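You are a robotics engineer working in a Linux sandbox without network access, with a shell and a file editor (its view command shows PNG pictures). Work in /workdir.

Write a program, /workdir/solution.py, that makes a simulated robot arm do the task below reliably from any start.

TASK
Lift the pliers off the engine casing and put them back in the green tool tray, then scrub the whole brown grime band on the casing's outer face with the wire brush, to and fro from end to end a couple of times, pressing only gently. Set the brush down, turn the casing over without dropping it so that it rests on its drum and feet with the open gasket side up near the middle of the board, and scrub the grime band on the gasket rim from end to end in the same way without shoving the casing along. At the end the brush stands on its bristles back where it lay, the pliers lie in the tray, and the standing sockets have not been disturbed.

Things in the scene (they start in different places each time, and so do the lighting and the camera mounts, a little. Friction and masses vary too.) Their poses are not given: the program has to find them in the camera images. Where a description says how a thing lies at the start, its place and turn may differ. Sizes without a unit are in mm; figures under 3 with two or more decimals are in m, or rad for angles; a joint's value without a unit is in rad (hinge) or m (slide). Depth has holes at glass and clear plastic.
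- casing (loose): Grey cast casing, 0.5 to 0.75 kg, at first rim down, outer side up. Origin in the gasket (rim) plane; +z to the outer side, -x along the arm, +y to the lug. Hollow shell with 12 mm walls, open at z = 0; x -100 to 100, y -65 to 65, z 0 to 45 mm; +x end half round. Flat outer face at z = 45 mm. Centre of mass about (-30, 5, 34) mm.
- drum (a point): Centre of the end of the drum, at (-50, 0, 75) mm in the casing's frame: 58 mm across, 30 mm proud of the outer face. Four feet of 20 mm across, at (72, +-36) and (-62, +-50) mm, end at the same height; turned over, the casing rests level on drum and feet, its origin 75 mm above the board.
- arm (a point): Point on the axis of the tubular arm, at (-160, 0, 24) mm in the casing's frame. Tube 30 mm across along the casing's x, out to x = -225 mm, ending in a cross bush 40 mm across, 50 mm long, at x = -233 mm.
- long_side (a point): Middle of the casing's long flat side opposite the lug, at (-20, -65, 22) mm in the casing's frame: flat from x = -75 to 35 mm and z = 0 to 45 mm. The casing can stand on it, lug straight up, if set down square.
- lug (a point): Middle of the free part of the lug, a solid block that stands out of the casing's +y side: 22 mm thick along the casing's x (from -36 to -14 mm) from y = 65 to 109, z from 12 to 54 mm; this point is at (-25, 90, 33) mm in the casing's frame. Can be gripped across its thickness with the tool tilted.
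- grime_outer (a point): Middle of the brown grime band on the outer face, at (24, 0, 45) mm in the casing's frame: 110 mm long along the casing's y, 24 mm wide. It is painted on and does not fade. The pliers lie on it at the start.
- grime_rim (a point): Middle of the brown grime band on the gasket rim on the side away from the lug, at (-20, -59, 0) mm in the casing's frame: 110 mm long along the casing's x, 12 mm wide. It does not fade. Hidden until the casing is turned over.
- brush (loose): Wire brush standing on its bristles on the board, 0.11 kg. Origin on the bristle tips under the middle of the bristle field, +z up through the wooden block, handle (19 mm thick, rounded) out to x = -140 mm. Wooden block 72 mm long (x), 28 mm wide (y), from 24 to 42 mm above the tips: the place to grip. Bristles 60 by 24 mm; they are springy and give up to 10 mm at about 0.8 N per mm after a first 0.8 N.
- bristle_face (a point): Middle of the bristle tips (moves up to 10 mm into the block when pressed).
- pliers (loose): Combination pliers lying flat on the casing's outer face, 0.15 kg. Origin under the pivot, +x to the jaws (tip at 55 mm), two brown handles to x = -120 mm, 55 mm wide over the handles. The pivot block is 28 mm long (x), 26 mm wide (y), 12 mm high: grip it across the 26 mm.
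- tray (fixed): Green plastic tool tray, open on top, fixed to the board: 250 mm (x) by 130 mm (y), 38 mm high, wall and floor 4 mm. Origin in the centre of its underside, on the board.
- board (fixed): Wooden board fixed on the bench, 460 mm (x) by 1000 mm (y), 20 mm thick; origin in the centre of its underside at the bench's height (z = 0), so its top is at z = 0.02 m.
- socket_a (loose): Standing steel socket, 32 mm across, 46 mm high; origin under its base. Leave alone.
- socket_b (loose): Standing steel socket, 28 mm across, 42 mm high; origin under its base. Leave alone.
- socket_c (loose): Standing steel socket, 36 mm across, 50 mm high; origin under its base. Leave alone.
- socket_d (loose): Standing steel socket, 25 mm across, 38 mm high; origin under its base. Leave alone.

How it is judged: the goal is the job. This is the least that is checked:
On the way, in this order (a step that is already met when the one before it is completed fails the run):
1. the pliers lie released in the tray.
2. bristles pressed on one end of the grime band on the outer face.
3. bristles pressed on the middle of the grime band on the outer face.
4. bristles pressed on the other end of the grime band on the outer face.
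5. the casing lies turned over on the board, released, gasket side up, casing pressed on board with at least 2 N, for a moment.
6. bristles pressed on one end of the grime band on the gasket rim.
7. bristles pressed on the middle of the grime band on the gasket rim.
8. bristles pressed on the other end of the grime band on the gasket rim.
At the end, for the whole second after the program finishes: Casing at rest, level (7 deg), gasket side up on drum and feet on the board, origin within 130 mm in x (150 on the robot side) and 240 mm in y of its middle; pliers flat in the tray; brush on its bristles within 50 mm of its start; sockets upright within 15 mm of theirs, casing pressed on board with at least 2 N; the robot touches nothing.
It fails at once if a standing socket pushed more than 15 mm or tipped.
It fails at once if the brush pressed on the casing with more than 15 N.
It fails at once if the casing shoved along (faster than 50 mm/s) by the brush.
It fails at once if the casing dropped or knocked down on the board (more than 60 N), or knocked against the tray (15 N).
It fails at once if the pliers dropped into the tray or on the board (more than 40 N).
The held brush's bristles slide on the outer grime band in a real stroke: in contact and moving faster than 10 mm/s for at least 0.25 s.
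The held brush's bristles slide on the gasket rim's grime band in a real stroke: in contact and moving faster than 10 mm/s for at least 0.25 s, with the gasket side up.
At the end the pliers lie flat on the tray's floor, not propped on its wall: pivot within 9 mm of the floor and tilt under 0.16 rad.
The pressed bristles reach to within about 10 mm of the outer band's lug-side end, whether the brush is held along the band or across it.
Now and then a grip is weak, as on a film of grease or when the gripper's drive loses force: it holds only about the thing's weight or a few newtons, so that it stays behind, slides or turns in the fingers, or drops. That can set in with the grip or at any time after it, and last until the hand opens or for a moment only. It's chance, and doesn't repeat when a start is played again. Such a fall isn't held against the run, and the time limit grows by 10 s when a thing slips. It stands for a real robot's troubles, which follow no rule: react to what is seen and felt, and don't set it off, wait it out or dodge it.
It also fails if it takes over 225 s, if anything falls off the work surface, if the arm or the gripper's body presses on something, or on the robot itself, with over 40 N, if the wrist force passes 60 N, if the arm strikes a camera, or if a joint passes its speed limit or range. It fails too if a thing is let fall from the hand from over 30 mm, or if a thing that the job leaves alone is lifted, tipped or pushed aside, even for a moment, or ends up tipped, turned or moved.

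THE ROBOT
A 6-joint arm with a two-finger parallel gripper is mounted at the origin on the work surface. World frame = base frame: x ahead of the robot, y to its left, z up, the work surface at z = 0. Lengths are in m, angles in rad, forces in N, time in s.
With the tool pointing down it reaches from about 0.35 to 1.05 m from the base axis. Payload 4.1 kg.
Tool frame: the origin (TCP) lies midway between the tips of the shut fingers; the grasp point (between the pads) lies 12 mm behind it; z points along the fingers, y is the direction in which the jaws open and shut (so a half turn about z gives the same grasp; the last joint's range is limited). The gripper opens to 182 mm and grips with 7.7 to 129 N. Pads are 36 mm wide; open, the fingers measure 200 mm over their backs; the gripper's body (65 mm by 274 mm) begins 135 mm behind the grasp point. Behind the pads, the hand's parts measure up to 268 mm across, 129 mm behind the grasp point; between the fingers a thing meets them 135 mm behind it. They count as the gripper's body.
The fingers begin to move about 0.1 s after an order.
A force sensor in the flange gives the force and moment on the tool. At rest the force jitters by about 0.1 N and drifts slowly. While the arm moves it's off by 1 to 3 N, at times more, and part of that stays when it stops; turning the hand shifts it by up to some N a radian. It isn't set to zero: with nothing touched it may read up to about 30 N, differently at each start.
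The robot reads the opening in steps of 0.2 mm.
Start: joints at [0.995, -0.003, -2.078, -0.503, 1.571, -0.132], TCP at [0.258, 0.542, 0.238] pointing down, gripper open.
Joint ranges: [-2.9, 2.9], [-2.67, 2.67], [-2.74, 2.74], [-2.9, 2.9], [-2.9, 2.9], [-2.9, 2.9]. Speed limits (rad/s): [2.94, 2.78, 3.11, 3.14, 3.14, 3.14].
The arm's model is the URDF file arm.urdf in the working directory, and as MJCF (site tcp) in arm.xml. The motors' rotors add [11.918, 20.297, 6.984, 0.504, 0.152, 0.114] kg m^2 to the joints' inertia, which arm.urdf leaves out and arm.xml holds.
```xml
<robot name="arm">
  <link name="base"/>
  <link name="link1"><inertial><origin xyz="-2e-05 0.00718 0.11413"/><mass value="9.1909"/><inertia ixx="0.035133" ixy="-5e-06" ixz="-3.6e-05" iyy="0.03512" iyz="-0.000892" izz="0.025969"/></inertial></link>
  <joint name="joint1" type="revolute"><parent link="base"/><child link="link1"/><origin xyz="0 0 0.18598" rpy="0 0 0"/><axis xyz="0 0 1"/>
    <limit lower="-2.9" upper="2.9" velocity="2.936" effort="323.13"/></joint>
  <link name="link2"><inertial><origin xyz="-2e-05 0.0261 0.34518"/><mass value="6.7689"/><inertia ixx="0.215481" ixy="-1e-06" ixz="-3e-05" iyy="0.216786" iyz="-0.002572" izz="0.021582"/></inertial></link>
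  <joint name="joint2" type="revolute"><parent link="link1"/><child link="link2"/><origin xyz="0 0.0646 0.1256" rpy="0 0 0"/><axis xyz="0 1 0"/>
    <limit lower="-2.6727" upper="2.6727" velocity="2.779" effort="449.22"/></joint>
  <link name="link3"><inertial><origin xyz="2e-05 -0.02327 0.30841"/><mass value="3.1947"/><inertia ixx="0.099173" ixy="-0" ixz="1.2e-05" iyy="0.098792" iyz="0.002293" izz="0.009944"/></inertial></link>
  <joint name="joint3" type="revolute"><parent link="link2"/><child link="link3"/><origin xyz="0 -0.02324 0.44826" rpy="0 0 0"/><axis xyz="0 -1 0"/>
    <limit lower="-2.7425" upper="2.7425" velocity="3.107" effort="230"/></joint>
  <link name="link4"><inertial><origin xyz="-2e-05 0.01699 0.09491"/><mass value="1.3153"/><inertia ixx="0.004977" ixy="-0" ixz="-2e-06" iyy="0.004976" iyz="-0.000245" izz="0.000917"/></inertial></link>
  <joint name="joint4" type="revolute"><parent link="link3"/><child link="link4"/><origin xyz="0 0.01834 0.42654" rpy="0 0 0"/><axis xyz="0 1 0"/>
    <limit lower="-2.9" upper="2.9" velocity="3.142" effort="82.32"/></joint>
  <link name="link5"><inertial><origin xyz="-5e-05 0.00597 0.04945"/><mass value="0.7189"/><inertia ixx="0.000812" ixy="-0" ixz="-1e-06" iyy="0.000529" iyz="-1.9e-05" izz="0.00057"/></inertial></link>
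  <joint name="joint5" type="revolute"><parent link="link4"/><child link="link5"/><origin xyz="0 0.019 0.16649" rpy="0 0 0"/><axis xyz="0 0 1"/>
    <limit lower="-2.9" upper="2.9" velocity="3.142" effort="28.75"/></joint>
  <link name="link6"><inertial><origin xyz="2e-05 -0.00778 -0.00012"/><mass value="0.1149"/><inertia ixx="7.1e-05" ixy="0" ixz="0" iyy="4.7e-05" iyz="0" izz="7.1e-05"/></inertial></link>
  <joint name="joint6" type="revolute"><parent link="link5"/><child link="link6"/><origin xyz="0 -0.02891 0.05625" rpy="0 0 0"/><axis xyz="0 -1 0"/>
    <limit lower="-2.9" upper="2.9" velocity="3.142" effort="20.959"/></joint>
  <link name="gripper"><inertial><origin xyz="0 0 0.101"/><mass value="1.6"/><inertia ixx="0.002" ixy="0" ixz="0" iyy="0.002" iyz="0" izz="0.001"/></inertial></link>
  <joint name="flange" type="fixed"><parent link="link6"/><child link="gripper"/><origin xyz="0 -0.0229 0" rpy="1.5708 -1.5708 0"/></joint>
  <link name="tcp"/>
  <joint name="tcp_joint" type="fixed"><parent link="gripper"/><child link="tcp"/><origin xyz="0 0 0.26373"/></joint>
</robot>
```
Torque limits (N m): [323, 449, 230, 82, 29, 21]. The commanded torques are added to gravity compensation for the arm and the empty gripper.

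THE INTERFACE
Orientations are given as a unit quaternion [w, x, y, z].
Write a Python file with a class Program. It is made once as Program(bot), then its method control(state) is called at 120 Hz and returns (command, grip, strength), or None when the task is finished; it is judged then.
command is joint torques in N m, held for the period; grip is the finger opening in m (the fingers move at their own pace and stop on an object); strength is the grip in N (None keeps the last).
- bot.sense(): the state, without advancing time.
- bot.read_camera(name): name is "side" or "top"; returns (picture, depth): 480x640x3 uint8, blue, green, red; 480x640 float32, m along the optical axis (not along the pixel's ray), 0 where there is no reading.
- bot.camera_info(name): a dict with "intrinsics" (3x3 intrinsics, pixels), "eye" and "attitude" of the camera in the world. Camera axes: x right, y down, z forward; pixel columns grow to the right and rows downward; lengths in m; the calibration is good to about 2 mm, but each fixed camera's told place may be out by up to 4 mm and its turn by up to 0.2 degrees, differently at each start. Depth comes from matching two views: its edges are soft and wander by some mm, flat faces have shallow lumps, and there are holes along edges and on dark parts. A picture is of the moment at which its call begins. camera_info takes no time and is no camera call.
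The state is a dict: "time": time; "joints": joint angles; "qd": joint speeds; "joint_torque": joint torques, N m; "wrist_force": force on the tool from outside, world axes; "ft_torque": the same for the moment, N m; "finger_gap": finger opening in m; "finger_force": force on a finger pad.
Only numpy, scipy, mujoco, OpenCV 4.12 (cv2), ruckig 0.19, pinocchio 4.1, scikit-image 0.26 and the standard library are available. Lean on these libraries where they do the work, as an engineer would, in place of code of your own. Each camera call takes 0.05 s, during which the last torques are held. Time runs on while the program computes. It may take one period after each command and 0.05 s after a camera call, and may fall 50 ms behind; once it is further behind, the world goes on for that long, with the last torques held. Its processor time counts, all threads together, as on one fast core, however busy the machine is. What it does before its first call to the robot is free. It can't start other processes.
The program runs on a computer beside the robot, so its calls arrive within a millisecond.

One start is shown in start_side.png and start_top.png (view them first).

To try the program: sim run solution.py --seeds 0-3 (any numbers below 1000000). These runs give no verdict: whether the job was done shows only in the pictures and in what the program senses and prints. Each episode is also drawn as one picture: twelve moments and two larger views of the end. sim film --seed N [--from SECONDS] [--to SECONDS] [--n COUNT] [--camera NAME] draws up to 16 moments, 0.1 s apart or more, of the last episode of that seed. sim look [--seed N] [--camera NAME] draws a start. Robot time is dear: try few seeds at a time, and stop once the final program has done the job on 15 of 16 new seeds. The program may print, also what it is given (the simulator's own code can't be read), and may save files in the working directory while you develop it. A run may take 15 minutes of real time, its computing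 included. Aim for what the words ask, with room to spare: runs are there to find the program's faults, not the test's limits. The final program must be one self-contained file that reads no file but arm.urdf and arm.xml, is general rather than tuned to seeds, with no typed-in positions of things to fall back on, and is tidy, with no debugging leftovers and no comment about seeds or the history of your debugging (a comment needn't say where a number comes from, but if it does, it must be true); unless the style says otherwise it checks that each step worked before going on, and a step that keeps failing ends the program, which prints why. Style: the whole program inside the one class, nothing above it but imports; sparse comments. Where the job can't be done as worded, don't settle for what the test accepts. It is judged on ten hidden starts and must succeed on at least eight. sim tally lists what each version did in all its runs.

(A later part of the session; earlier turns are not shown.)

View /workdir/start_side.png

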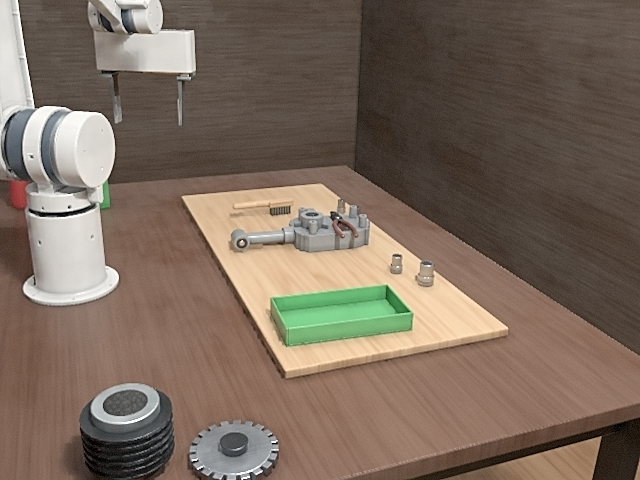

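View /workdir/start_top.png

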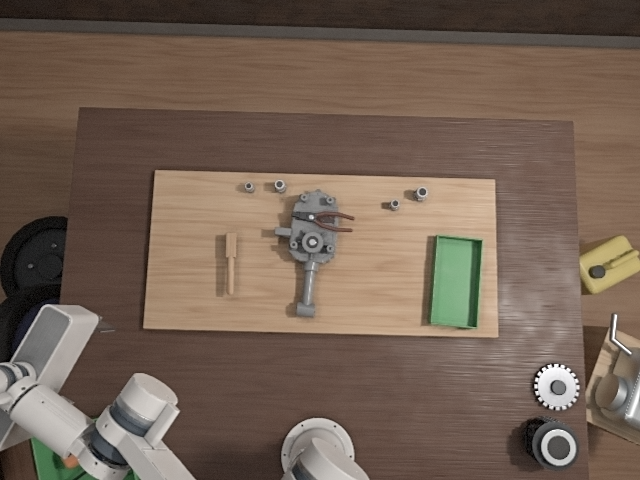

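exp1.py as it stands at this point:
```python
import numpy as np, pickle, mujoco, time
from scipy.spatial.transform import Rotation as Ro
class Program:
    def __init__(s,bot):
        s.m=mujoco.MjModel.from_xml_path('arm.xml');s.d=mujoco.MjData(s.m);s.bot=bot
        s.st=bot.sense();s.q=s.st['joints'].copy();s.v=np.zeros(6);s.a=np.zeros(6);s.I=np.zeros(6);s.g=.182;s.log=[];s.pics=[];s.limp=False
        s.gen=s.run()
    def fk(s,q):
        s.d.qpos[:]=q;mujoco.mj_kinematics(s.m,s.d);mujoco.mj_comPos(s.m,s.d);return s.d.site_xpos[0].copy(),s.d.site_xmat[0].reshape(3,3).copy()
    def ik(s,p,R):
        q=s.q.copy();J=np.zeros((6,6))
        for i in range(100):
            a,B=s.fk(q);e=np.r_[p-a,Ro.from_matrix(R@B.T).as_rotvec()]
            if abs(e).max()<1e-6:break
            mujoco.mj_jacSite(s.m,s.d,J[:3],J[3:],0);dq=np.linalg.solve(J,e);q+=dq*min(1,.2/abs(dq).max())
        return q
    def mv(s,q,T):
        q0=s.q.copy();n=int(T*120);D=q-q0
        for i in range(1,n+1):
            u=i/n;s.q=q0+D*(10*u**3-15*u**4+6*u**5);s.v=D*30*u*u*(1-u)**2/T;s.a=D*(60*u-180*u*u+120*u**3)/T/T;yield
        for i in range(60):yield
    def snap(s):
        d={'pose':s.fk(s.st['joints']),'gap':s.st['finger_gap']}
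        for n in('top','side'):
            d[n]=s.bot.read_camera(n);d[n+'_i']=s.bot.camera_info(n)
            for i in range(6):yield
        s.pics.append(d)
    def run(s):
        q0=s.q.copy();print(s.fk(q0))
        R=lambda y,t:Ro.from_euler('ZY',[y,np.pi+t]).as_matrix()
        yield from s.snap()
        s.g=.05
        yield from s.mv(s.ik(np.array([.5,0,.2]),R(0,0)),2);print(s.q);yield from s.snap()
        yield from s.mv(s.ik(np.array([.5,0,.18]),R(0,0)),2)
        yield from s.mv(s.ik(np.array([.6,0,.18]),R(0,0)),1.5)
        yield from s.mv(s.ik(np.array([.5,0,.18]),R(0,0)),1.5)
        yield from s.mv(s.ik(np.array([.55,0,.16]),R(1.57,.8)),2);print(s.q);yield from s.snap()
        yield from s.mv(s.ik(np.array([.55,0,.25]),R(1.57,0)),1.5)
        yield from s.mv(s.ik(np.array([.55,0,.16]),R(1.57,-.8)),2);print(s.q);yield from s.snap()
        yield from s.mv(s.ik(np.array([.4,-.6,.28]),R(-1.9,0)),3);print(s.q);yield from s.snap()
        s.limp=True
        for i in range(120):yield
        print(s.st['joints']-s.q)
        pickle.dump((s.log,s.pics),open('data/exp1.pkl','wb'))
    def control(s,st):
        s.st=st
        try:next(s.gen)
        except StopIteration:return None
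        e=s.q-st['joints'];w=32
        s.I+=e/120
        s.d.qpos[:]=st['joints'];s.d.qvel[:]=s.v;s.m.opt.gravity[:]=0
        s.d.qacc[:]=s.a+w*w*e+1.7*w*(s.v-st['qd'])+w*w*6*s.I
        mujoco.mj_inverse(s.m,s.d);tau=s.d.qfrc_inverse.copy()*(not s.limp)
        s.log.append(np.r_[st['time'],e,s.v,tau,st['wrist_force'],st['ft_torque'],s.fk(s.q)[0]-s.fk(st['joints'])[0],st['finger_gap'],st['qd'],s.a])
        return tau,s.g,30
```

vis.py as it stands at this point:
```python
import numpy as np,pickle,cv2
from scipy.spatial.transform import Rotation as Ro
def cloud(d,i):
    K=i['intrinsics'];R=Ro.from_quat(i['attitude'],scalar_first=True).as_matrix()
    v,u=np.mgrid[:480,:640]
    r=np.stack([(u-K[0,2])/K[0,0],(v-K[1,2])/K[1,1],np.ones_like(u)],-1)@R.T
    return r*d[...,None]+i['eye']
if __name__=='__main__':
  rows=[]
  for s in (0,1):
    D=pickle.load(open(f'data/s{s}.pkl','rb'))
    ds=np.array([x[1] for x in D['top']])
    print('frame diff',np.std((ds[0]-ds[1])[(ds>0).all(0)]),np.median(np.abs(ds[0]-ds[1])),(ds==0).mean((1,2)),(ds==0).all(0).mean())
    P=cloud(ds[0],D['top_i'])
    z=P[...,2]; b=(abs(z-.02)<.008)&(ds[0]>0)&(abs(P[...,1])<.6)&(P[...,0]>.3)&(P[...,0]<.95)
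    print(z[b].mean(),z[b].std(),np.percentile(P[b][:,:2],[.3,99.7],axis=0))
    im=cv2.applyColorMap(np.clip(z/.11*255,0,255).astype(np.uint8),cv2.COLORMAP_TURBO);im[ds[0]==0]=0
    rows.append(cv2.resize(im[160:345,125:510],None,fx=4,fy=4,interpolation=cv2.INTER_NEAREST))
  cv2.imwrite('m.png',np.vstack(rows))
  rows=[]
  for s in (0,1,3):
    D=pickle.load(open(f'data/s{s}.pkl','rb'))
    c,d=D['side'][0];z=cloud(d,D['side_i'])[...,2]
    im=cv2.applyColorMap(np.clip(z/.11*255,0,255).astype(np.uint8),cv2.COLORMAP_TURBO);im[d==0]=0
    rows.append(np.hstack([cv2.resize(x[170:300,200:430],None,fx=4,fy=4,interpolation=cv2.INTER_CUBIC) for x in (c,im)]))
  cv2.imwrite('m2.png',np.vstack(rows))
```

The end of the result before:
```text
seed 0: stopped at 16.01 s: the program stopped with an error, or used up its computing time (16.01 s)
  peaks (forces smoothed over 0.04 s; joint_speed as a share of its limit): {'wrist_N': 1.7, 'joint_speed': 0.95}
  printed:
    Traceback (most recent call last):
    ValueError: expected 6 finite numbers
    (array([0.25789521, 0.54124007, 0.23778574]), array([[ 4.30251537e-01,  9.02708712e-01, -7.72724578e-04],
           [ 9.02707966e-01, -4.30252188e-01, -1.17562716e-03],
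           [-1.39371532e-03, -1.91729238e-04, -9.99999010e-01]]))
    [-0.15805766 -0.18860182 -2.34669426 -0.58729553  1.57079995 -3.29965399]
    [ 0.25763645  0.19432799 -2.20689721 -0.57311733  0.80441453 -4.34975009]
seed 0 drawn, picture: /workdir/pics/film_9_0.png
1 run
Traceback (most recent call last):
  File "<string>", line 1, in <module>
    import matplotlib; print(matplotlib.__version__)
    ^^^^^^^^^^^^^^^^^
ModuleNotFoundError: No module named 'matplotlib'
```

```bash
cd /workdir; sed -i "s/Ro.from_euler('ZY',\[y,np.pi+t\])/Ro.from_euler('ZYX',[y,t,np.pi])/; s/R(-1.9,0)/R(-1.1,0)/" exp1.py; sim run exp1.py --seeds 0
cat > plot.py <<'E'
import cv2,numpy as np
def plot(t,panels,fn='m.png',W=1600,H=220):
    out=[];C=[(0,0,220),(0,160,0),(220,0,0),(0,160,220),(200,0,200),(120,120,0)]
    for name,Y in panels:
        Y=np.asarray(Y).reshape(len(t),-1);im=np.full((H,W,3),255,np.uint8);lo,hi=Y.min(),Y.max()+1e-9
        X=60+(t-t[0])/(t[-1]-t[0])*(W-70)
        for v in np.linspace(lo,hi,5):
            y=int(H-15-(v-lo)/(hi-lo)*(H-30));cv2.line(im,(60,y),(W,y),(220,)*3);cv2.putText(im,'%.3g'%v,(0,y+4),0,.45,(0,0,0))
        for v in np.linspace(t[0],t[-1],16):
            x=int(60+(v-t[0])/(t[-1]-t[0])*(W-70));cv2.line(im,(x,0),(x,H),(230,)*3);cv2.putText(im,'%.1f'%v,(x,H-2),0,.4,(0,0,0))
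        for k in range(Y.shape[1]):cv2.polylines(im,[np.c_[X,H-15-(Y[:,k]-lo)/(hi-lo)*(H-30)].astype(np.int32)],False,C[k%6])
        cv2.putText(im,name,(70,14),0,.55,(0,0,0));out.append(im)
    cv2.imwrite(fn,np.vstack(out))
E
python -c "
import pickle,numpy as np,cv2
from plot import plot
L,P=pickle.load(open('data/exp1.pkl','rb'));L=np.array(L)[:-125]
plot(L[:,0],[('e mrad',L[:,1:7]*1e3),('v',L[:,7:13]),('tau',L[:,13:16]),('tauw',L[:,16:19]),('F',L[:,19:22]-L[0,19:22]),('T',L[:,22:25]-L[0,22:25]),('ex mm',L[:,25:28]*1e3),('gap',L[:,28])],H=190)
cv2.imwrite('m2.png',np.vstack([np.hstack([p['top'][0],p['side'][0]]) for p in P[1:]]))
"
```

View /workdir/m.png

View /workdir/m2.png

```text
seed 0: ran (22.8 s)
  peaks (forces smoothed over 0.04 s; joint_speed as a share of its limit): {'wrist_N': 1.71, 'joint_speed': 0.45}
  printed:
    (array([0.25789521, 0.54124007, 0.23778574]), array([[ 4.30251537e-01,  9.02708712e-01, -7.72724578e-04],
           [ 9.02707966e-01, -4.30252188e-01, -1.17562716e-03],
           [-1.39371532e-03, -1.91729238e-04, -9.99999010e-01]]))
    [-0.15805699 -0.18860146 -2.34669473 -0.58729753  1.5707927  -0.15806066]
    [ 0.25763661  0.19433046 -2.20690101 -0.57313299  0.80441197 -1.20816383]
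    [-0.52329156  0.14330687 -2.12388755 -0.2217475   2.24163849 -2.26153377]
    [-1.09214874  0.21636873 -1.72343352 -0.36900601  1.57079281  0.00784801]
    [-4.44751019e-05 -2.17768060e-05  1.47518575e-05  7.83288380e-05
     -1.17779446e-04  4.53806985e-04]
seed 0 drawn, picture: /workdir/pics/film_10_0.png
1 run
```

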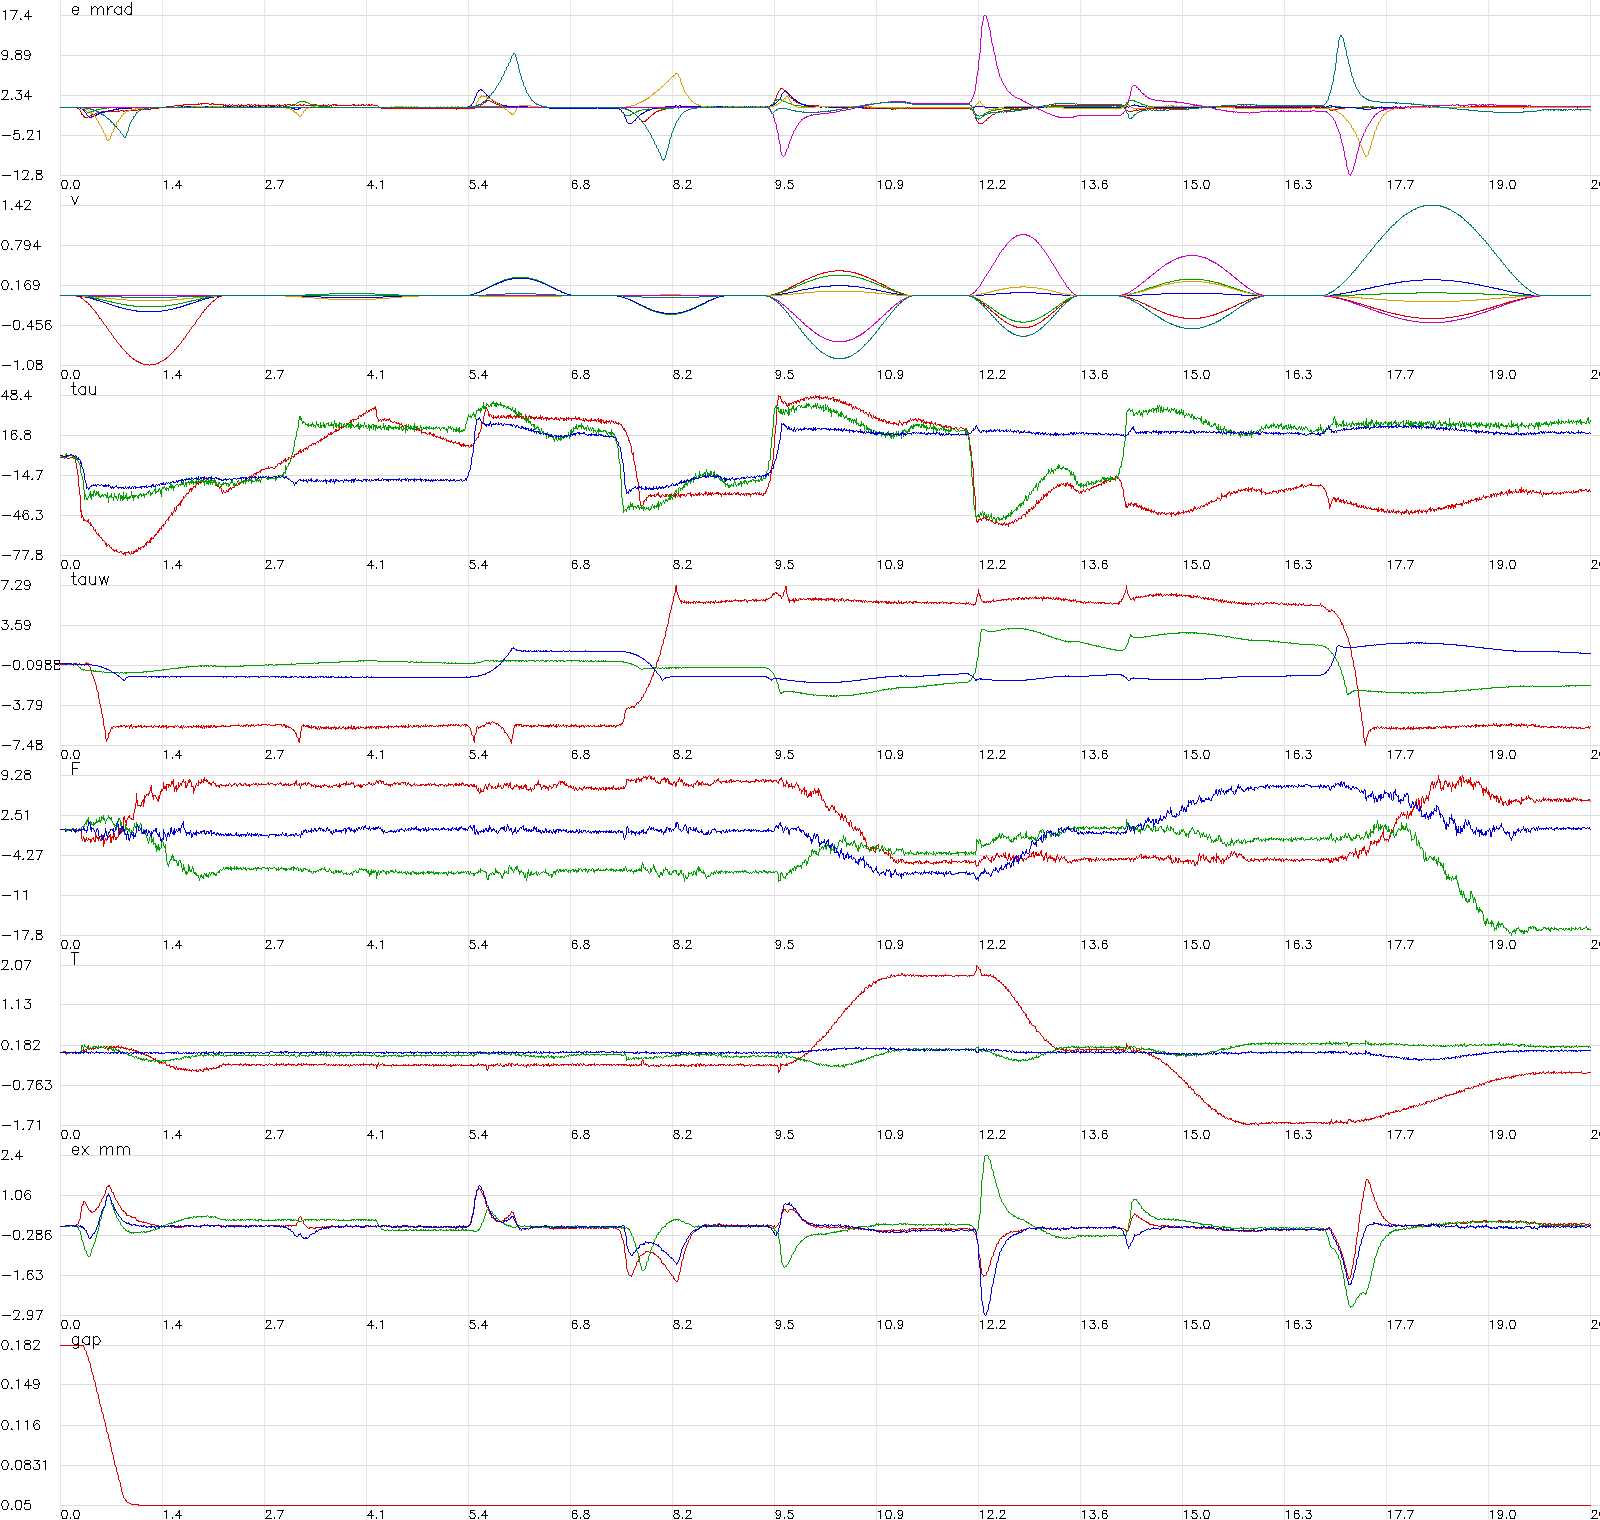

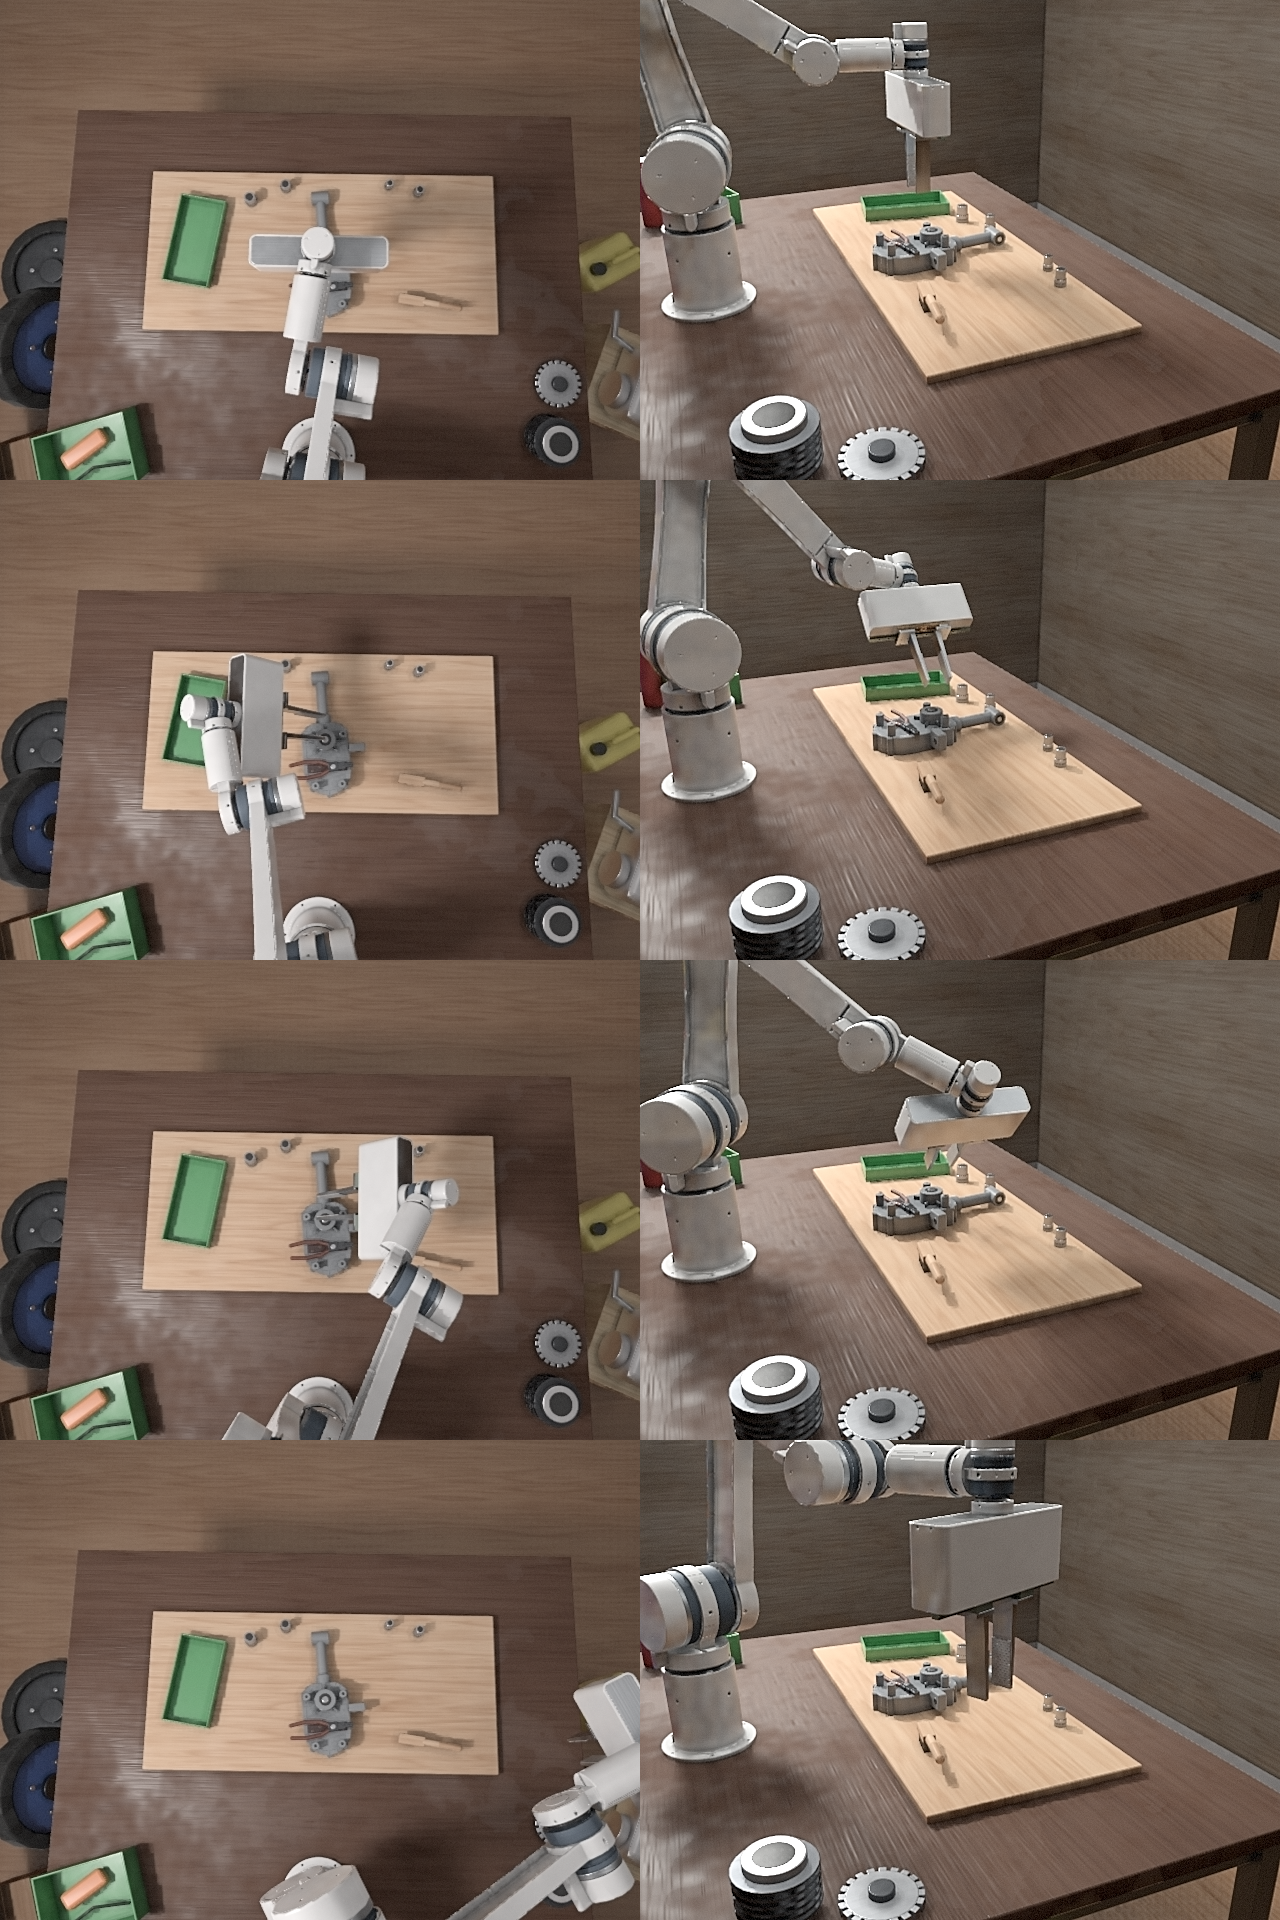

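```bash
cd /workdir; cat > an1.py <<'E'
import pickle,numpy as np,cv2,mujoco
L,P=pickle.load(open('data/exp1.pkl','rb'));L=np.array(L)[:-125]
m=mujoco.MjModel.from_xml_path('arm.xml');d=mujoco.MjData(m);m.opt.gravity[:]=0
Q=np.array([0.9945,-0.00295,-2.07835,-0.50315,1.5708,-0.1315])+np.cumsum(L[:,7:13],0)/120
res=[];Rs=[]
for q,l in zip(Q,L):
    d.qpos[:]=q;d.qvel[:]=l[7:13];d.qacc[:]=l[35:41];mujoco.mj_inverse(m,d);res.append(l[13:19]-d.qfrc_inverse);Rs.append(d.site_xmat[0].reshape(3,3).copy())
res=np.array(res);Rs=np.array(Rs)
for j in range(6):
    v=L[:,29+j];k=(abs(v)>.02)&(abs(L[:,1+j])<.002)
    A=np.c_[np.sign(v),v,np.ones(len(v))][k];x=np.linalg.lstsq(A,res[k,j])[0];print(j,x.round(2),(A@x-res[k,j]).std().round(2))
A=np.concatenate([Rs,np.tile(np.eye(3),(len(Rs),1,1))],2).reshape(-1,6);x=np.linalg.lstsq(A,L[:,19:22].ravel())[0];print(x,(A@x-L[:,19:22].ravel()).reshape(-1,3).std(0))
A=np.concatenate([Rs,np.tile(np.eye(3),(len(Rs),1,1)),np.cross(Rs[:,:,2],[0,0,-1])[...,None]],2).reshape(-1,7);x=np.linalg.lstsq(A,L[:,22:25].ravel())[0];print(x,(A@x-L[:,22:25].ravel()).reshape(-1,3).std(0))
k=(L[:,0]>3.3)&(L[:,0]<4.5);print(L[k,19:25].std(0))
k=(L[:,0]>5.6)&(L[:,0]<6.5);print(L[k,19:25].std(0))
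rows=[]
for s in (0,1,2,6):
    D=pickle.load(open(f'data/s{s}.pkl','rb'));c=np.mean([x[0] for x in D['top']],0)[170:330,255:430]
    l=np.log(c+8);f=lambda a:np.repeat(np.clip(a,0,255)[...,None],3,2)
    rows.append(cv2.resize(np.hstack([c,f((l[...,2]-l[...,0])*350+30),f((l[...,2]-l[...,1])*450+30)]).astype(np.uint8),None,fx=3,fy=3,interpolation=cv2.INTER_CUBIC))
cv2.imwrite('m.png',np.vstack(rows))
E
python an1.py; for s in 8 9 10 11 12 13 14 15 16 17 18 19 20 21 22 23 24 25 26 27 28 29 30 31; do sim look --seed $s --camera top; done | awk '{print $2}' > l.txt
python -c "
import cv2,numpy as np
I=[cv2.imread(f.strip())[140:360,120:520] for f in open('l.txt')]
cv2.imwrite('m2.png',np.vstack([np.hstack(I[k:k+4]) for k in range(0,24,4)]))"
```

View /workdir/m.png

View /workdir/m2.png

```text
0 [29.85 34.77 -0.08] 0.97
1 [ 2.403e+01  2.830e+01 -2.000e-02] 1.71
2 [18.61 16.21 -0.03] 0.63
3 [ 5.75  2.06 -0.  ] 0.1
4 [ 2.14  1.13 -0.  ] 0.03
5 [ 1.18  0.51 -0.  ] 0.01
[ 10.00254916  -2.70759693   1.32940621   3.66587814   1.51584066
 -17.6950284 ] [0.6020249  0.63046825 0.54210653]
[-0.08561088  0.29325328  0.09474501  0.05536208 -0.12365558 -0.01903644
  2.44265069] [0.04414702 0.0345607  0.02222054]
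[0.26253522 0.2757581  0.29265527 0.01548899 0.01397852 0.00968672]
[0.35178253 0.46786262 0.33349642 0.02365337 0.03423235 0.009827  ]
```

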